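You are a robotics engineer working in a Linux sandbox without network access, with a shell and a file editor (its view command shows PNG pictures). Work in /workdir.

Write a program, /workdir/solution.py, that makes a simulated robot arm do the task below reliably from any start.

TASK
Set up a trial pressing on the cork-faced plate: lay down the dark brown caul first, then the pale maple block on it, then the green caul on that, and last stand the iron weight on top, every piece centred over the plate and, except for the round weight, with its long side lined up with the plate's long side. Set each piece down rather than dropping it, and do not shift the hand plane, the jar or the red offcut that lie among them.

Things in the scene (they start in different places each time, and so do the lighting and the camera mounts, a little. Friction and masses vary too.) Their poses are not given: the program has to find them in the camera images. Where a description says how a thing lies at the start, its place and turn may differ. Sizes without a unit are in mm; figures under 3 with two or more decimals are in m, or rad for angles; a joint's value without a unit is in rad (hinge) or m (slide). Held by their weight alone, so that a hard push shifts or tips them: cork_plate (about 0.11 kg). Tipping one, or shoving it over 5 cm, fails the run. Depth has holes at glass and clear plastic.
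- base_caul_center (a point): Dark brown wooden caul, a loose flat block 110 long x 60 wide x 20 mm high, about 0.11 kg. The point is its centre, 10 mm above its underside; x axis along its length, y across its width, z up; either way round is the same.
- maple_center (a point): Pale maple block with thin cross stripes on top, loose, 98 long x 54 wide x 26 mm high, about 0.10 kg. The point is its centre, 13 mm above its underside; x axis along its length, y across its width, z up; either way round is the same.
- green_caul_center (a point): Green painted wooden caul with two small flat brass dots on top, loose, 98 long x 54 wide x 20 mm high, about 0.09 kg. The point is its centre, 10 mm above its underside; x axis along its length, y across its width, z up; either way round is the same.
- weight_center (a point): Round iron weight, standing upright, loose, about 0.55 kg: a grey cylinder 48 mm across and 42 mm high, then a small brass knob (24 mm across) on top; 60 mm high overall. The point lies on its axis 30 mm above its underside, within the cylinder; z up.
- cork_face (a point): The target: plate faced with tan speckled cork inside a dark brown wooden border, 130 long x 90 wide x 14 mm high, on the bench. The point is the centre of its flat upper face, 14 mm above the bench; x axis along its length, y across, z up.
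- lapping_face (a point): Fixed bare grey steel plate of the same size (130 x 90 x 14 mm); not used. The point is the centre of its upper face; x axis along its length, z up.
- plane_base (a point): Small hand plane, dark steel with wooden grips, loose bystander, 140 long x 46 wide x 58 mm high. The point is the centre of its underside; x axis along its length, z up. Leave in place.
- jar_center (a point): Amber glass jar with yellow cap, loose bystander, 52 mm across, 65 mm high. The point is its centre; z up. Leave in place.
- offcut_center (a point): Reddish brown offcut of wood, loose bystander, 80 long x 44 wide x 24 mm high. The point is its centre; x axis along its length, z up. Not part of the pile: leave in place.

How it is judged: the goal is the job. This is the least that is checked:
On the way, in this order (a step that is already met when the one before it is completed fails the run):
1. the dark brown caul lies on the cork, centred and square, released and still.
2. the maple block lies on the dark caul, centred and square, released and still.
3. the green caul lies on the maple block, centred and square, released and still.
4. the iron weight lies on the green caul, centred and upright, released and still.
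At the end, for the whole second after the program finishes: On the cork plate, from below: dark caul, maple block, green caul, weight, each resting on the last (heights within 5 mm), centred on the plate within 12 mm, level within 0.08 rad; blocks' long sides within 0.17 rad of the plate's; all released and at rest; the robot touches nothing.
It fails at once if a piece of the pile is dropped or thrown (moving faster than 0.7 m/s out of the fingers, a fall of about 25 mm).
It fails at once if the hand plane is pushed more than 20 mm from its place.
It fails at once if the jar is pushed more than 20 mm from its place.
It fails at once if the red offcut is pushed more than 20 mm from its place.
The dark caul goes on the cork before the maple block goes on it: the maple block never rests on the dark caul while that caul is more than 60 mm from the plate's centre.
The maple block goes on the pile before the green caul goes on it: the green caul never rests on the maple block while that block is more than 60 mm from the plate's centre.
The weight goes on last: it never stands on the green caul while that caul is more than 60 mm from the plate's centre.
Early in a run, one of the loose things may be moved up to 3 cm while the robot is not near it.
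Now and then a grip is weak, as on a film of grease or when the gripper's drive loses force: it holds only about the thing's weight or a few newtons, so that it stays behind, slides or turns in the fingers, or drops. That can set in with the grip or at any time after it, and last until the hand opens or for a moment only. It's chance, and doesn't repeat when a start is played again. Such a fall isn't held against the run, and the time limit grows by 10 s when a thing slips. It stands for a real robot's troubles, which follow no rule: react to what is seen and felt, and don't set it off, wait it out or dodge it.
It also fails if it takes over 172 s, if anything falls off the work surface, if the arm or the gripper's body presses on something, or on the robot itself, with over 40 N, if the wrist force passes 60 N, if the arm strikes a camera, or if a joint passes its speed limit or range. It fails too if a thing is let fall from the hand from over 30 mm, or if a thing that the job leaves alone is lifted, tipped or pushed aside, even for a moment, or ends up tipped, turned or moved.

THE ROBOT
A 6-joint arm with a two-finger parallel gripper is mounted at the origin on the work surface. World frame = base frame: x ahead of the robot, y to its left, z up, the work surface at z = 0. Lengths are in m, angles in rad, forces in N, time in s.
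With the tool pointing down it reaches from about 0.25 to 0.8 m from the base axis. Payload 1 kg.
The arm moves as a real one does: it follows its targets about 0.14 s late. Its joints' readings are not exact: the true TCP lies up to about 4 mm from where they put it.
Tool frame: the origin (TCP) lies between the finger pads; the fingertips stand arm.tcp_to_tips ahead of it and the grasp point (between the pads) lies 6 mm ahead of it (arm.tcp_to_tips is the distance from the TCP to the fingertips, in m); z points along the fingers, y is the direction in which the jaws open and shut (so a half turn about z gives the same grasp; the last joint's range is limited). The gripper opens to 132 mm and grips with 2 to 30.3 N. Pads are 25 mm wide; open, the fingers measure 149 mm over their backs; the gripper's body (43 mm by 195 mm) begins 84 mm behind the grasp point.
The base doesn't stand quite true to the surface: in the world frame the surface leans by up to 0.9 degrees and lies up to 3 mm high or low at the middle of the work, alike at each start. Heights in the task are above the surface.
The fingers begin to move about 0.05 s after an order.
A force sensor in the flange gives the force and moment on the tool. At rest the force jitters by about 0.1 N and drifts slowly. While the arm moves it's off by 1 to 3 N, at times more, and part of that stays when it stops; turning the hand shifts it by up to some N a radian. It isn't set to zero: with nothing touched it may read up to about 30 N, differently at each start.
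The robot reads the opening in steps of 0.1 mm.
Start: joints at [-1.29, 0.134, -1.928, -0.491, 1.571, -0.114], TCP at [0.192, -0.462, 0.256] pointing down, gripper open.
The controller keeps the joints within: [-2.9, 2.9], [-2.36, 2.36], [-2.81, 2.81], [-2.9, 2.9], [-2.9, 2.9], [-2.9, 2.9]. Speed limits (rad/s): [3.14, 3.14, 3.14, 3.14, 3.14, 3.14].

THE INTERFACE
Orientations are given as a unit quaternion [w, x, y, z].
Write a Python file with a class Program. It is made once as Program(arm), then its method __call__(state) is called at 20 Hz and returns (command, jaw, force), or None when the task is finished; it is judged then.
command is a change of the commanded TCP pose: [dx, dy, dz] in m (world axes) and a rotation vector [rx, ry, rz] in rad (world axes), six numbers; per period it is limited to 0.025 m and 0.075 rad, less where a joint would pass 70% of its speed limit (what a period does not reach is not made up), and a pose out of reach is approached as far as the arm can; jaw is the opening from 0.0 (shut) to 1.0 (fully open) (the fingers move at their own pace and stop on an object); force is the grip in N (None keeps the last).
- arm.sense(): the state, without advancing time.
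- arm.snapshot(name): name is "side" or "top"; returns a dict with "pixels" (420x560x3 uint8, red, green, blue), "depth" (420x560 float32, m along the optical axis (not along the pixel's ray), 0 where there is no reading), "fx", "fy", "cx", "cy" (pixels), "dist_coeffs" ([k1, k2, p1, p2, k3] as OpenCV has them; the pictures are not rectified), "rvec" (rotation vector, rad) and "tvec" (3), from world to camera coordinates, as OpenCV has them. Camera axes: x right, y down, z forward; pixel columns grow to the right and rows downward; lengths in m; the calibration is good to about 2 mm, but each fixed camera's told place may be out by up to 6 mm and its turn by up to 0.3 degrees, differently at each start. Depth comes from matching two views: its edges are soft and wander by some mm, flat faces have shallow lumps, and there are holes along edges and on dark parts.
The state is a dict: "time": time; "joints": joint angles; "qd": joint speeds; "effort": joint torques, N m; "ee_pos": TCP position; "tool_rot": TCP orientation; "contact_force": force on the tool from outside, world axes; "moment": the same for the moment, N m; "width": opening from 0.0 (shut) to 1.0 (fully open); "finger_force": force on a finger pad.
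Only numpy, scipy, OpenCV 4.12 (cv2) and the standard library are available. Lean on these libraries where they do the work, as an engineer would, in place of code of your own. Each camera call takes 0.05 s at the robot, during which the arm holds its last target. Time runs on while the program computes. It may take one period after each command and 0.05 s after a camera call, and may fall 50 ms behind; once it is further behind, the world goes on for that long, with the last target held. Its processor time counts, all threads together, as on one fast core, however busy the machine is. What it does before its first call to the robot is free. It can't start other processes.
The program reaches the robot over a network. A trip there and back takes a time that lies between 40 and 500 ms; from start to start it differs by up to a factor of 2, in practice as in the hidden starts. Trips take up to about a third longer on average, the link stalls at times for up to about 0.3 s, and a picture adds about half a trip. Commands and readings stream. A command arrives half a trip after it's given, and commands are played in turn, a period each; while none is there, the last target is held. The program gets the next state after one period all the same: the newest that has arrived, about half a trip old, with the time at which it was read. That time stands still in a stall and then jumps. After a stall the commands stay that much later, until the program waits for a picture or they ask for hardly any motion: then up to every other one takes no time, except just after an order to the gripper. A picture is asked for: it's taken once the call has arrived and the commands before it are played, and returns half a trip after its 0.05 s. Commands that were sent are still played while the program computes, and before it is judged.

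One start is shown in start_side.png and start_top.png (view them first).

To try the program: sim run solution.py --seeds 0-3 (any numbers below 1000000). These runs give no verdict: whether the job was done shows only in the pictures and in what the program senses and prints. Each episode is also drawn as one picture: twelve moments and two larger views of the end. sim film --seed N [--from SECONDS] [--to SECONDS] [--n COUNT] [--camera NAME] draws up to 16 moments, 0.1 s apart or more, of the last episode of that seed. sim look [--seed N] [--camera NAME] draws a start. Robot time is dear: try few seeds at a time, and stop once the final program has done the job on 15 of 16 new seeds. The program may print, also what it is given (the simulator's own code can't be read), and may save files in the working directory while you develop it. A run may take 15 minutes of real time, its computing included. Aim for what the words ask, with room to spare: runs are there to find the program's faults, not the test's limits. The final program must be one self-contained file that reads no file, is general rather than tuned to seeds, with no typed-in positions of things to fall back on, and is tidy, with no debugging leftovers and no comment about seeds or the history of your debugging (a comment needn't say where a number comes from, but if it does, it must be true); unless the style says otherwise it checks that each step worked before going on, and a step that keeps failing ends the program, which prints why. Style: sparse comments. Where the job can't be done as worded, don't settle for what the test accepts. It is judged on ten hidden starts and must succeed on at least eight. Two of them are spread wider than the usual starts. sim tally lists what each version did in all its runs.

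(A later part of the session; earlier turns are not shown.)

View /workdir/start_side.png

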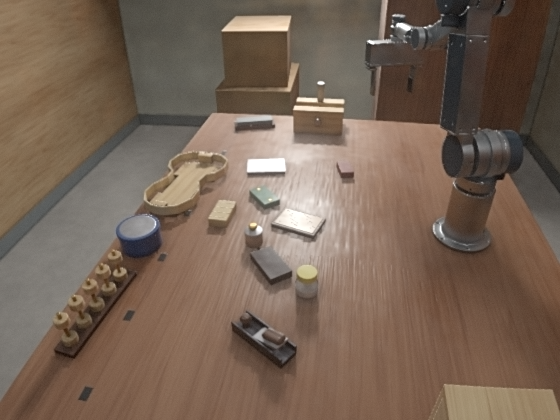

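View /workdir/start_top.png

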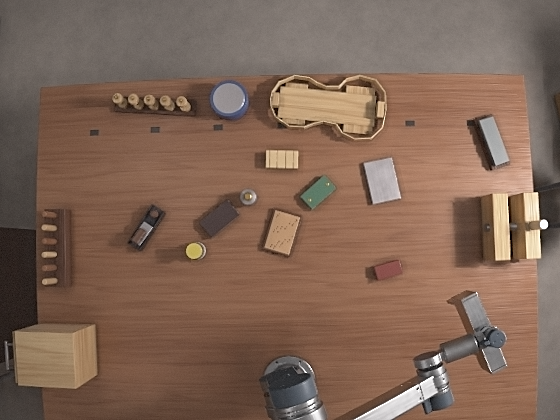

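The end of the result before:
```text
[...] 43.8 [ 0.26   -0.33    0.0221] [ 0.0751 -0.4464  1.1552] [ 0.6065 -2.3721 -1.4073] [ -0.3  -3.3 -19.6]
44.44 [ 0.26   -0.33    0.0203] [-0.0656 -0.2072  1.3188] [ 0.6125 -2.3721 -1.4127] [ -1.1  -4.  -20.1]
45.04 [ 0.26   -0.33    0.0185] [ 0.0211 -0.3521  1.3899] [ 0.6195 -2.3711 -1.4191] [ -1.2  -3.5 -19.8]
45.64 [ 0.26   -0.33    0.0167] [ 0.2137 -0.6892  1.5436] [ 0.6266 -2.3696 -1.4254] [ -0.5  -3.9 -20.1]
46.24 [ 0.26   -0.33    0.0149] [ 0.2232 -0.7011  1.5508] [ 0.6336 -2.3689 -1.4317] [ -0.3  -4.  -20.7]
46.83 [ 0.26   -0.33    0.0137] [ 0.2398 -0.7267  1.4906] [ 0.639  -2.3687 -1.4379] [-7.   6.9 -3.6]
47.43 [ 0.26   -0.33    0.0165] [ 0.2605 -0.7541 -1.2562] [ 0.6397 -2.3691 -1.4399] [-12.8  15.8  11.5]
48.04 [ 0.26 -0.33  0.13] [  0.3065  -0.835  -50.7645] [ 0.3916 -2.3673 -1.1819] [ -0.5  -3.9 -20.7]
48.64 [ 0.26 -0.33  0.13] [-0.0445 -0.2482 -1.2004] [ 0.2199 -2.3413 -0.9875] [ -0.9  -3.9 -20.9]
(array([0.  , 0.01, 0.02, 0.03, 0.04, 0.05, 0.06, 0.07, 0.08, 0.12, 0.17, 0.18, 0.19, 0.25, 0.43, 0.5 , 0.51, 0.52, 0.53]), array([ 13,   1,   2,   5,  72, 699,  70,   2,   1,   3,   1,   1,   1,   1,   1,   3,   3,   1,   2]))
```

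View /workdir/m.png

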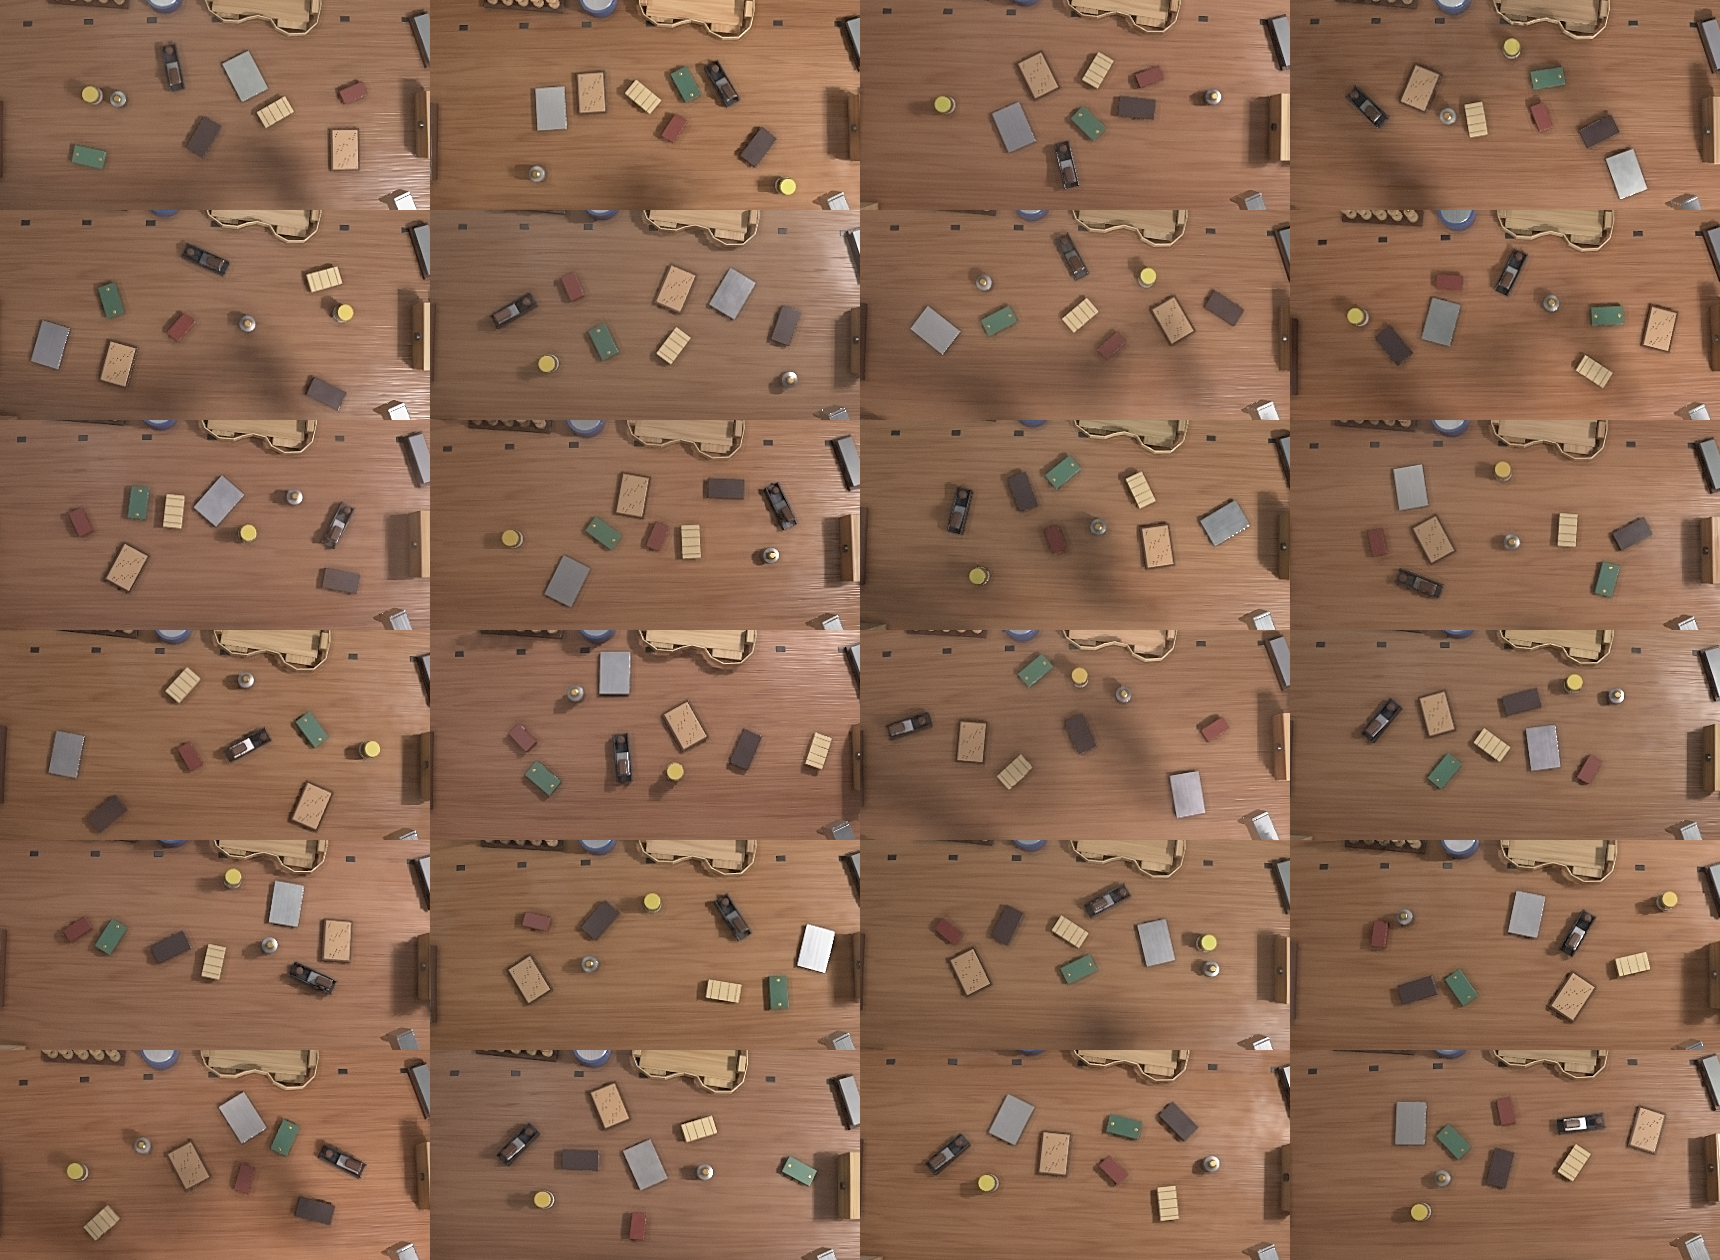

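```bash
cd /workdir; cat > c.py <<'E'
import pickle,glob,cv2,numpy as np
np.set_printoptions(precision=2,suppress=True,linewidth=170)
F=sorted(glob.glob('data/p_*'))[6:]
# hand labels from the montage: dark, maple, green, weight, cork, steel, plane, jar, offcut
L={0:[(203,136),(275,111),(88,156),(118,98),(344,149),(245,76),(172,66),(91,94),(352,92)],
1:[(757,146),(643,96),(685,84),(537,173),(591,91),(551,108),(721,82),(787,186),(673,127)],
2:[(1136,107),(1097,70),(1088,123),(1213,96),(1037,74),(1014,127),(1066,164),(943,104),(1149,76)],
3:[(1598,130),(1476,119),(1547,77),(1447,116),(1420,87),(1626,173),(1366,105),(1511,47),(1540,116)],
4:[(325,392),(323,278),(110,299),(247,323),(118,363),(50,344),(204,258),(345,312),(180,326)],
5:[(785,325),(673,345),(602,341),(790,378),(676,288),(732,293),(513,310),(547,363),(571,286)],
6:[(1223,306),(1079,314),(998,319),(983,282),(1172,319),(935,329),(1072,256),(1148,275),(1111,345)],
7:[(1394,345),(1594,371),(1607,315),(1551,302),(1659,327),(1441,321),(1511,272),(1356,316),(1448,281)],
8:[(339,580),(173,511),(138,502),(294,496),(127,566),(218,500),(339,525),(248,533),(80,521)],
10:[(1021,490),(1139,489),(1062,471),(1098,526),(1156,545),(1224,521),(960,509),(978,575),(1055,539)],
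14:[(1080,733),(1014,771),(1034,669),(1123,693),(971,741),(1187,793),(908,725),(1079,676),(1213,728)],
17:[(600,919),(723,991),(778,992),(589,963),(528,979),(816,948),(731,916),(652,901),(536,920)],
20:[(314,1210),(101,1222),(284,1137),(142,1144),(188,1165),(241,1117),(342,1160),(75,1171),(243,1178)],
21:[(580,1159),(699,1129),(798,1170),(705,1171),(609,1105),(645,1164),(518,1143),(542,1199),(637,1226)]}
A=[];B=[]
for i,pts in L.items():
    im=pickle.load(open(F[i],'rb'))['shots'][0][1]['pixels'].astype(np.float32)
    l=np.log(im+8);f=np.dstack([l[...,0]-l[...,1],l[...,2]-l[...,1],l[...,1]])
    b=np.median(f[130:310,110:460].reshape(-1,3),0);B.append(b);a=[]
    for k,(u,v) in enumerate(pts):
        u=u-430*(i%4)+70;v=v-210*(i//4)+100
        yy,xx=np.mgrid[:420,:560];r=np.hypot(xx-u,yy-v)
        a.append(np.median(f[(r>4.5)&(r<7.5) if k==3 else r<5],0))
        if k==3: kn=np.median(f[r<2.5],0)
    A.append(a+[kn])
A=np.array(A);B=np.array(B);print('bench',B.mean(0),B.std(0))
for k,n in enumerate('dark maple green weight cork steel plane jar offcut knob'.split()):
    r=A[:,k]-B;print(n,'raw',A[:,k].mean(0),A[:,k].std(0),'rel',r.mean(0),r.std(0),r.min(0),r.max(0))
t=[]
for i,pts in L.items():
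    im=pickle.load(open(F[i],'rb'))['shots'][0][1]['pixels'][...,::-1]
    c=[]
    for k in (0,1,3,4):
        u,v=pts[k];u=u-430*(i%4)+70;v=v-210*(i//4)+100;h=12 if k==3 else 28
        c.append(cv2.resize(im[v-h:v+h,u-h:u+h],(224,224),interpolation=cv2.INTER_NEAREST))
    t.append(np.vstack(c))
cv2.imwrite('m.png',np.hstack(t[:8]))
E
python3 c.py
```

View /workdir/m.png

```text
bench [ 0.29 -0.24  4.71] [0.02 0.03 0.02]
dark raw [ 0.16 -0.02  4.39] [0.01 0.01 0.13] rel [-0.13  0.22 -0.32] [0.02 0.03 0.12] [-0.18  0.17 -0.53] [-0.1   0.26 -0.09]
maple raw [ 0.13 -0.23  5.23] [0.01 0.01 0.11] rel [-0.16  0.01  0.52] [0.02 0.02 0.1 ] [-0.19 -0.02  0.29] [-0.12  0.05  0.66]
green raw [-0.22 -0.14  4.81] [0.03 0.01 0.09] rel [-0.51  0.1   0.1 ] [0.04 0.02 0.08] [-0.59  0.06 -0.02] [-0.44  0.14  0.36]
weight raw [ 0.09 -0.06  4.9 ] [0.02 0.02 0.09] rel [-0.2   0.18  0.19] [0.03 0.02 0.08] [-0.25  0.14  0.02] [-0.14  0.23  0.28]
cork raw [ 0.21 -0.23  5.03] [0.01 0.01 0.09] rel [-0.08  0.01  0.33] [0.02 0.02 0.09] [-0.12 -0.03  0.19] [-0.04  0.05  0.48]
steel raw [0.02 0.01 5.07] [0.02 0.02 0.16] rel [-0.28  0.25  0.36] [0.03 0.03 0.16] [-0.34  0.2   0.14] [-0.23  0.29  0.77]
plane raw [ 0.04 -0.01  4.81] [0.03 0.02 0.19] rel [-0.25  0.23  0.1 ] [0.03 0.03 0.19] [-0.31  0.17 -0.26] [-0.17  0.29  0.47]
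jar raw [ 0.1  -0.59  5.22] [0.04 0.03 0.12] rel [-0.19 -0.35  0.51] [0.05 0.03 0.1 ] [-0.27 -0.39  0.31] [-0.11 -0.29  0.7 ]
offcut raw [ 0.47 -0.06  4.42] [0.04 0.01 0.1 ] rel [ 0.18  0.18 -0.29] [0.04 0.03 0.1 ] [ 0.09  0.14 -0.52] [ 0.25  0.23 -0.13]
knob raw [ 0.17 -0.3   5.01] [0.03 0.03 0.12] rel [-0.12 -0.06  0.3 ] [0.03 0.03 0.12] [-0.17 -0.11  0.14] [-0.07  0.03  0.58]
```

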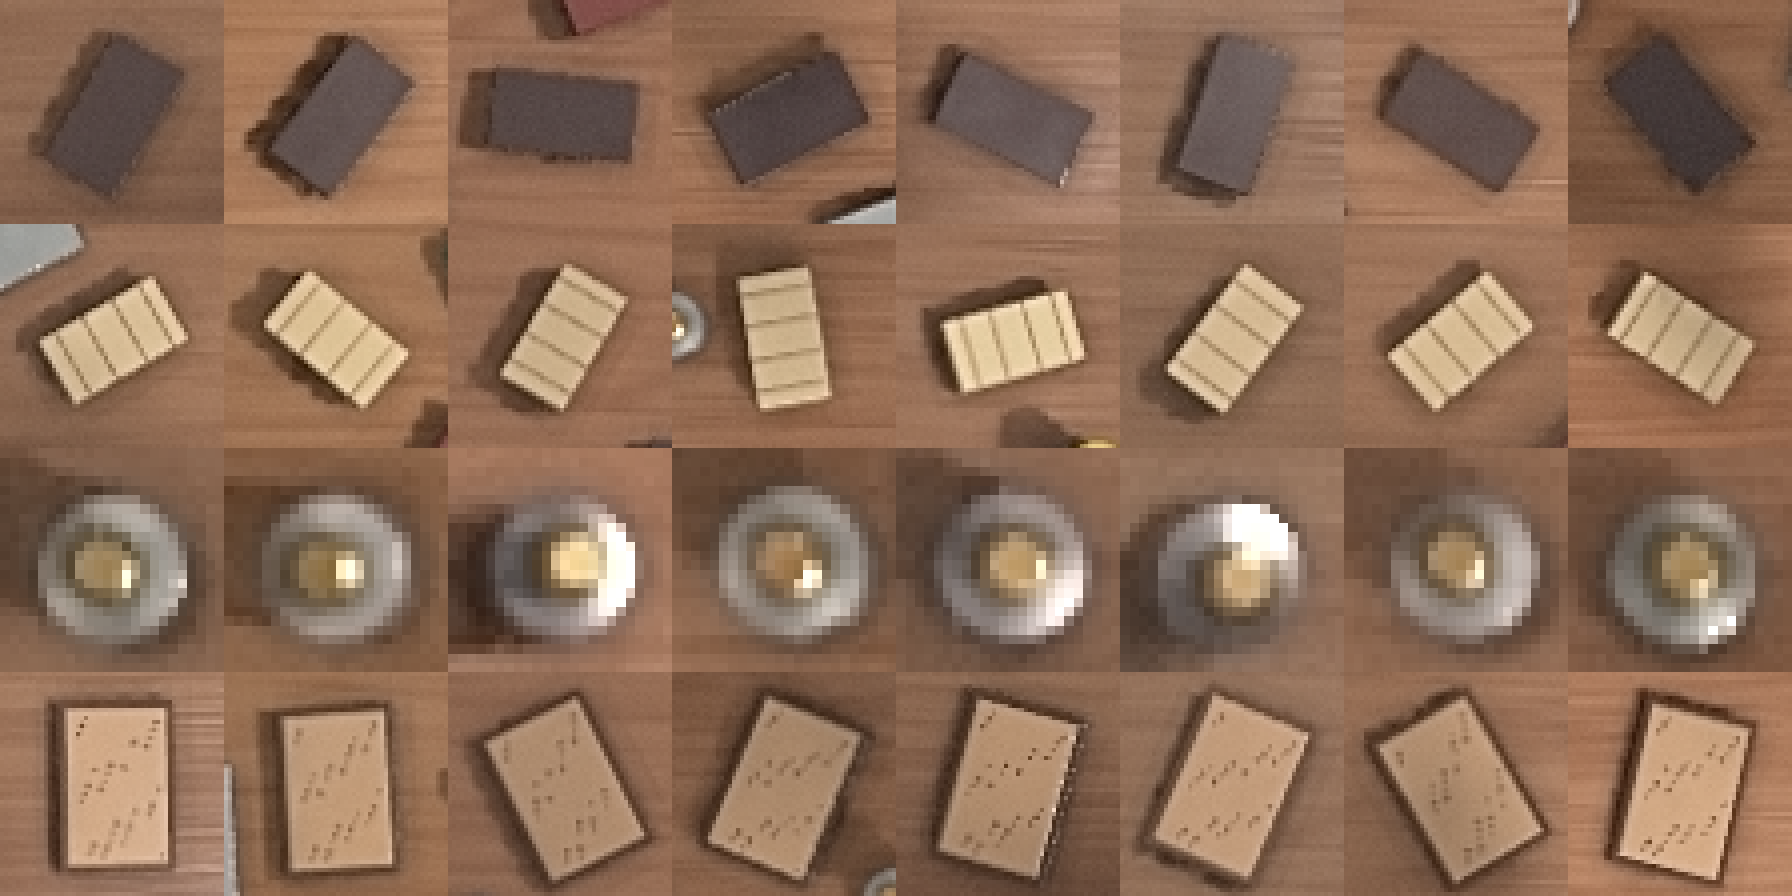

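```bash
cd /workdir; cat > vis.py <<'E'
"""Stack dark caul, maple block, green caul and iron weight on the cork-faced plate."""
from collections import deque
from dataclasses import dataclass, replace

import cv2
import numpy as np
from scipy import ndimage, optimize
from scipy.spatial.transform import Rotation

# Colours as (log R/G, log B/G, log G, spread of log G).
COLOURS = {
    "bench": (0.30, -0.24, 4.60, 0.25),
    "shadow": (0.30, -0.20, 4.10, 0.35),
    "glare": (0.21, -0.14, 5.00, 0.25),
    "dark": (0.16, -0.02, 4.35, 0.22),
    "maple": (0.13, -0.23, 5.20, 0.25),
    "green": (-0.22, -0.14, 4.75, 0.35),
    "cork": (0.21, -0.23, 5.03, 0.20),
    "grey": (0.04, -0.02, 5.00, 0.40),
    "black": (0.04, -0.02, 3.90, 0.35),
    "yellow": (0.10, -0.58, 5.20, 0.35),
    "red": (0.47, -0.06, 4.40, 0.30),
    "blue": (-0.10, 0.10, 4.70, 0.40),
}
HUE_SPREAD = 0.045


@dataclass(frozen=True)
class Shape:
    size: tuple          # length, width, height
    face: tuple          # length, width and height of the face the top camera sees
    colours: tuple
    round: bool = False
    knob: float = 0.0    # diameter of a differently coloured centre


SHAPES = {
    "weight": Shape((.048, .048, .060), (.048, .048, .042), ("grey", "blue"), True, .024),
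    "green caul": Shape((.098, .054, .020), (.098, .054, .020), ("green",)),
    "maple block": Shape((.098, .054, .026), (.098, .054, .026), ("maple",)),
    "dark caul": Shape((.110, .060, .020), (.110, .060, .020), ("dark",)),
    "cork plate": Shape((.130, .090, .014), (.120, .080, .014), ("cork",)),
    "steel plate": Shape((.130, .090, .014), (.130, .090, .014), ("grey", "blue")),
    "jar": Shape((.052, .052, .065), (.050, .050, .065), ("yellow",), True),
    "offcut": Shape((.080, .044, .024), (.080, .044, .024), ("red",)),
    "hand plane": Shape((.140, .046, .058), (.140, .046, .020), ("black", "grey", "dark")),
}
PLATE = "cork plate"
ORDER = ("dark caul", "maple block", "green caul", "weight")
# The round blue cap on the last joint, on the tool axis; its height is above the TCP.
WRIST_CAP = Shape((.040, .040, .250), (.040, .040, .250), ("blue",), True)

CELL = 0.0025
GRID_MIN, GRID_MAX = np.array([0.10, -0.64]), np.array([0.84, 0.64])
GRID = np.stack(np.meshgrid(*(np.arange(a, b, CELL) for a, b in zip(GRID_MIN, GRID_MAX)),
                            indexing="ij"), -1)
RADIUS = np.linalg.norm(GRID, axis=-1)
WORK_AREA = (RADIUS > 0.25) & (RADIUS < 0.80) & (GRID[..., 0] < 0.76) & (abs(GRID[..., 1]) < 0.56)
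MIN_SCORE = 0.35


def rot2(angle):
    c, s = np.cos(angle), np.sin(angle)
    return np.array([[c, -s], [s, c]])


def half_turn(angle):
    return (angle + np.pi / 2) % np.pi - np.pi / 2


def azimuth(p):
    return np.arctan2(p[1], p[0])


def on_grid(field, xy):
    cells = np.moveaxis((xy - GRID_MIN) / CELL, -1, 0)
    return ndimage.map_coordinates(field, cells, order=1, mode="nearest")


def outline_distance(local, size, is_round):
    """Signed distance from a centred outline, negative inside."""
    if is_round:
        return np.linalg.norm(local, axis=-1) - size[0] / 2
    d = abs(local) - np.array(size[:2]) / 2
    return np.linalg.norm(np.maximum(d, 0), axis=-1) + np.minimum(d.max(-1), 0)


def rectangle_points(length, width):
    xs, ys = (np.linspace(-s / 2, s / 2, int(s / 0.004) + 2) for s in (length, width))
    return np.stack(np.meshgrid(xs, ys), -1).reshape(-1, 2)


@dataclass(frozen=True)
class Thing:
    """Pose as the top camera tells it; base is the underside's height above the bench."""
    shape: Shape
    xy: np.ndarray
    yaw: float = 0.0
    base: float = 0.0

    @property
    def top(self):
        return self.base + self.shape.size[2]

    def distance(self, xy):
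        return outline_distance((xy - self.xy) @ rot2(self.yaw), self.shape.size, self.shape.round)

    def points(self):
        points = self.xy + rectangle_points(*self.shape.size[:2]) @ rot2(self.yaw).T
        return points[self.distance(points) < 1e-4]

    def overlaps(self, other):
        return other.distance(self.points()).min() < -0.003

    def cells(self, margin=0.0):
        near = window(self.xy, self.shape.size[0] + margin)
        mask = np.zeros(RADIUS.shape, bool)
        mask[near] = self.distance(GRID[near]) < margin
        return mask


def window(xy, reach):
    low = np.maximum((xy - reach - GRID_MIN) / CELL, 0).astype(int)
    high = np.maximum((xy + reach - GRID_MIN) / CELL, 0).astype(int) + 1
    return np.s_[low[0]:high[0], low[1]:high[1]]


def template(shape, yaw):
    """Weights that score 1 for the shape's colour on its face and none around it."""
    rim = 0.008
    n = int((np.hypot(*shape.face[:2]) / 2 + rim) / CELL) + 1
    local = np.moveaxis(np.mgrid[-n:n + 1, -n:n + 1], 0, -1) * CELL @ rot2(yaw)
    d = outline_distance(local, shape.face, shape.round)
    knob = np.linalg.norm(local, axis=-1) < shape.knob / 2
    inside, outside = (d < 0) & ~knob, (d > 0) & (d < rim)
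    kernel = inside / inside.sum() - outside / outside.sum()
    if shape.knob:
        kernel += (outside / outside.sum() - knob / knob.sum()) / 2
    return (kernel / 2).astype(np.float32)


def edge_points(shape):
    """Points on the outline of the visible face, and their outward normals."""
    length, width = shape.face[:2]
    if shape.round:
        angles = np.linspace(0, 2 * np.pi, 48, endpoint=False)
        normals = np.c_[np.cos(angles), np.sin(angles)]
        return normals * length / 2, normals
    along = np.linspace(-0.46, 0.46, 24)[:, None]
    sides = np.array([[1, 0], [-1, 0], [0, 1], [0, -1]])
    points = np.vstack([(n / 2 + along * n[::-1]) * (length, width) for n in sides])
    return points, np.repeat(sides, len(along), 0)


class View:
    """Pictures from the top camera; whatever is above the ceiling counts as the arm."""

    def __init__(self, shots, ceiling):
        shot = shots[0]
        self.focal = np.array([shot["fx"], shot["fy"]])
        self.centre = np.array([shot["cx"], shot["cy"]])
        self.distortion = np.array(shot["dist_coeffs"], float)
        self.matrix = np.array([[shot["fx"], 0, shot["cx"]], [0, shot["fy"], shot["cy"]], [0, 0, 1]])
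        self.rvec, self.tvec = np.array(shot["rvec"], float), np.array(shot["tvec"], float)
        self.rotation = cv2.Rodrigues(self.rvec)[0]
        self.origin = -self.rotation.T @ self.tvec
        self.classify(np.mean([s["pixels"] for s in shots], 0, dtype=np.float32))
        self.measure_heights([s["depth"] for s in shots])
        arm = (self.height > ceiling).astype(np.uint8)
        self.clear = 1 - cv2.dilate(arm, np.ones((9, 9), np.uint8)).astype(np.float32)

    def classify(self, pixels):
        r, g, b = cv2.split(np.log(pixels + 8))
        cost = np.stack([((r - g - rg) ** 2 + (b - g - bg) ** 2) / HUE_SPREAD ** 2 + ((g - level) / spread) ** 2
                         for rg, bg, level, spread in COLOURS.values()])
        odds = np.exp(-np.minimum(cost - cost.min(0), 40) / 2)
        self.likelihood = dict(zip(COLOURS, odds / odds.sum(0)))

    def measure_heights(self, depths):
        total = cv2.GaussianBlur(np.sum(depths, 0), (0, 0), 1.2)
        count = cv2.GaussianBlur(np.sum(np.array(depths) > 0, 0, dtype=np.float32), (0, 0), 1.2)
        depth = total / np.maximum(count, 1e-6)
        uv = np.indices(depth.shape, np.float32)[::-1].reshape(2, -1).T
        rays = cv2.undistortPoints(uv[:, None].copy(), self.matrix, self.distortion).reshape(*depth.shape, 2)
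        x, y, z = np.moveaxis((np.dstack([rays * depth[..., None], depth]) - self.tvec) @ self.rotation, -1, 0)
        bench = ((self.likelihood["bench"] > 0.5) & (abs(z) < 0.03)
                 & (abs(y) < 0.55) & (x > 0.12) & (x < 0.72))
        plane = np.linalg.lstsq(np.c_[x[bench], y[bench], np.ones(bench.sum())], z[bench], rcond=None)[0]
        self.slope = plane[:2]
        self.height = (z - plane[0] * x - plane[1] * y - plane[2]).astype(np.float32)

    def project(self, xy, z):
        p = xy @ self.rotation[:, :2].T + z * self.rotation[:, 2] + self.tvec
        x, y = p[..., 0] / p[..., 2], p[..., 1] / p[..., 2]
        k1, k2, p1, p2, k3 = self.distortion
        r2 = x * x + y * y
        radial = 1 + r2 * (k1 + r2 * (k2 + r2 * k3))
        distorted = np.stack([x * radial + 2 * p1 * x * y + p2 * (r2 + 2 * x * x),
                              y * radial + 2 * p2 * x * y + p1 * (r2 + 2 * y * y)], -1)
        return (distorted * self.focal + self.centre).astype(np.float32)

    def sample(self, image, xy, z):
        uv = self.project(xy, z)
        values = cv2.remap(image, uv if uv.ndim == 3 else uv[None], None, cv2.INTER_LINEAR)
        return values.reshape(xy.shape[:-1])

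    def at_level(self, thing, base):
        """The same image position, for a thing lying at another height."""
        drop = self.origin[2] - thing.shape.face[2]
        scale = (drop - base) / (drop - thing.base)
        return replace(thing, xy=self.origin[:2] + (thing.xy - self.origin[:2]) * scale, base=base)

    def evidence(self, shape, covers=(), through_arm=False):
        """+1 where the shape's colour shows, -1 where another does, 0 where hidden."""
        image = 2 * sum(self.likelihood[c] for c in shape.colours) - 1
        if not through_arm:
            image *= self.clear
        for cover in covers:
            points = cover.points()
            uv = np.vstack([self.project(points, z) for z in (cover.base, cover.top)])
            cv2.fillConvexPoly(image, cv2.convexHull(np.rint(uv).astype(np.int32)), 0)
        return image

    def score(self, image, thing):
        kernel = template(thing.shape, thing.yaw)
        n = len(kernel) // 2
        xy = thing.xy + np.moveaxis(np.mgrid[-n:n + 1, -n:n + 1], 0, -1) * CELL
        return float((self.sample(image, xy, thing.base + thing.shape.face[2]) * kernel).sum())

    def search(self, image, shape, base, xy, allowed=True):
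        """Best template match over the grid xy, refined on the edges."""
        plan = self.sample(image, xy, base + shape.face[2])
        best, found = -np.inf, None
        for yaw in [0.0] if shape.round else np.arange(0, np.pi, np.pi / 18):
            scores = np.where(allowed, cv2.filter2D(plan, -1, template(shape, yaw),
                                                    borderType=cv2.BORDER_CONSTANT), -1)
            peak = np.unravel_index(scores.argmax(), scores.shape)
            if scores[peak] > best:
                best, found = scores[peak], Thing(shape, xy[peak], yaw, base)
        return self.refine(image, found)

    def search_near(self, image, thing, reach):
        n = int((reach + thing.shape.size[0] * 0.7) / CELL)
        offsets = np.moveaxis(np.mgrid[-n:n + 1, -n:n + 1], 0, -1) * CELL
        return self.search(image, thing.shape, thing.base, thing.xy + offsets,
                           np.linalg.norm(offsets, axis=-1) < reach)

    def refine(self, image, thing):
        points, normals = edge_points(thing.shape)
        steps = np.array([-5, -3, -1, 1, 3, 5])[:, None] * 0.001
        local = points + normals * steps[..., None]
        weights = np.sign(steps) * (0.006 - abs(steps))

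        def moved(p):
            return replace(thing, xy=thing.xy + p[:2] * 0.001,
                           yaw=0.0 if thing.shape.round else thing.yaw + p[2] * 0.02)

        def cost(p):
            t = moved(p)
            return (self.sample(image, t.xy + local @ rot2(t.yaw).T, t.base + t.shape.face[2]) * weights).sum()

        start = np.vstack([np.zeros(3), 2 * np.eye(3)])
        result = optimize.minimize(cost, start[0], method="Nelder-Mead",
                                   options={"initial_simplex": start, "xatol": 0.1, "fatol": 0.01, "maxfev": 120})
        return moved(result.x)

    def measured_base(self, thing):
        points = thing.xy + (thing.points() - thing.xy) * 0.6
        face = thing.shape.face[2]
        return float(np.median(self.sample(self.height, points, thing.base + face))) - face
E
cat > t1.py <<'E'
import pickle,glob,time
from vis import *
np.set_printoptions(precision=3,suppress=True,linewidth=170)
cv2.setNumThreads(1)
S={n:[] for n in SHAPES};ims=[];sl=[]
for f in sorted(glob.glob('data/p_*')):
    sh=[s for n,s in pickle.load(open(f,'rb'))['shots'] if n=='top'][:2]
    t0=time.time();v=View(sh,.2);t1=time.time();sl.append(v.slope)
    im=cv2.resize(sh[0]['pixels'][...,::-1],None,fx=2,fy=2,interpolation=cv2.INTER_CUBIC);found=[];tt=0
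    for n,s in SHAPES.items():
        e=v.evidence(s,found if n=='hand plane' else ());t2=time.time();t=v.search(e,s,0,GRID,WORK_AREA);tt+=time.time()-t2
        t_=v.search(e,s,0,GRID,WORK_AREA&(np.linalg.norm(GRID-t.xy,axis=-1)>.07))
        found.append(t);S[n].append([v.score(e,t),v.score(e,t_),v.measured_base(t),*t.xy,np.hypot(*t.xy)])
        p,_=edge_points(s)
        for u in v.project(t.xy+p[::2]@rot2(t.yaw).T,s.face[2]): cv2.circle(im,tuple(np.rint(u*2+.5).astype(int)),0,(0,255,0),-1)
    ims.append(im[220:620,160:980])
print(t1-t0,tt,np.mean(sl,0),np.std(sl,0))
for n in S: a=np.array(S[n]);print(n,'min',a.min(0),'mean',a.mean(0),'max',a.max(0),a[:,2].std().round(4),a[:,0].argmin())
cv2.imwrite('m.png',np.vstack([np.hstack(ims[i:i+2]) for i in range(6,14,2)]))
log,shots=pickle.load(open(sorted(glob.glob('data/q_*'))[-1],'rb'))
for st,top,side in shots:
    v=View([top],.2);e=v.evidence(WRIST_CAP,through_arm=True);p=st['ee_pos']
    t=v.search_near(e,Thing(WRIST_CAP,p[:2],0,p[2]),.04)
    uv=v.project(t.xy,p[2]+.25).round().astype(int);l=np.log(np.median(top['pixels'][uv[1]-3:uv[1]+4,uv[0]-3:uv[0]+4].reshape(-1,3),0)+8)
    print(p,(t.xy-p[:2])*1000,round(v.score(e,t),2),round(v.measured_base(t)-p[2],4),l[0]-l[1],l[2]-l[1],l[1])
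E
OMP_NUM_THREADS=1 OPENBLAS_NUM_THREADS=1 python3 t1.py
```

View /workdir/m.png

```text
0.05005812644958496 0.9524714946746826 [-0.004  0.006] [0.003 0.002]
weight min [ 0.365  0.088 -0.001  0.316 -0.42   0.465] mean [ 0.54   0.177  0.004  0.524 -0.052  0.58 ] max [0.711 0.235 0.01  0.687 0.341 0.713] 0.0027 20
green caul min [ 0.703  0.217 -0.007  0.371 -0.476  0.433] mean [ 0.811  0.236 -0.001  0.507  0.04   0.566] max [0.898 0.247 0.003 0.697 0.394 0.707] 0.0024 8
maple block min [ 0.483  0.22  -0.006  0.337 -0.5    0.423] mean [ 0.723  0.234 -0.001  0.502 -0.091  0.547] max [0.844 0.246 0.006 0.669 0.34  0.698] 0.0025 26
dark caul min [ 0.637  0.161 -0.005  0.273 -0.434  0.434] mean [ 0.796  0.248 -0.001  0.495 -0.084  0.561] max [0.841 0.315 0.006 0.644 0.353 0.694] 0.0025 17
cork plate min [ 0.316  0.089 -0.005  0.317 -0.456  0.411] mean [ 0.535  0.19  -0.001  0.483 -0.004  0.551] max [0.605 0.266 0.003 0.693 0.38  0.708] 0.0018 29
steel plate min [ 0.88   0.251 -0.004  0.313 -0.49   0.441] mean [ 0.91   0.279 -0.     0.519  0.071  0.608] max [0.928 0.308 0.003 0.71  0.514 0.718] 0.0019 10
jar min [ 0.194  0.165 -0.014  0.227 -0.486  0.411] mean [0.622 0.209 0.003 0.508 0.016 0.596] max [0.706 0.242 0.201 0.71  0.461 0.713] 0.037 25
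offcut min [ 0.678  0.212 -0.005  0.33  -0.42   0.33 ] mean [ 0.82   0.235 -0.     0.522  0.081  0.582] max [0.876 0.246 0.004 0.638 0.444 0.72 ] 0.0022 12
hand plane min [ 0.448  0.284  0.002  0.316 -0.419  0.316] mean [0.64  0.301 0.007 0.528 0.036 0.605] max [0.759 0.354 0.015 0.69  0.516 0.747] 0.0029 17
[ 0.192 -0.461  0.255] [ 6.707 11.657] 0.76 -0.0139 -0.05358424613410673 0.07534943724178689 4.74493212836325
[ 0.5   -0.301  0.131] [-0.695  6.454] 0.78 -0.013 -0.06336961393258989 0.0759859069779214 4.736198448394496
[ 0.5   -0.001  0.131] [-0.32  -0.531] 0.78 -0.0159 -0.06385147198653307 0.0887281156086841 4.574710978503383
[ 0.5   -0.001  0.131] [5.061 1.688] 0.69 -0.0141 -0.06385147198653307 0.0887281156086841 4.574710978503383
[0.5   0.299 0.131] [ 1.461 -7.786] 0.76 -0.0139 -0.05781957088882628 0.09633110893843266 4.48863636973214
[ 0.65  -0.     0.131] [-2.861 -1.009] 0.72 -0.0169 -0.0749013081731178 0.07924937165414025 4.574710978503383
[ 0.35  -0.001  0.131] [4.929 1.047] 0.8 -0.013 -0.06524052186840112 0.09051400754083172 4.553876891600541
[ 0.3   -0.001  0.029] [6.089 0.781] 0.78 -0.0139 -0.06524052186840112 0.0808520966290951 4.553876891600541
[0.65  0.35  0.027] [-1.614 -7.445] 0.75 -0.0238 -0.05651221026334241 0.08426034361774004 4.51085950651685
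[ 0.261 -0.331  0.026] [11.244  7.65 ] 0.64 -0.0171 -0.055569851154810834 0.0779615414697119 4.709530201312334
```

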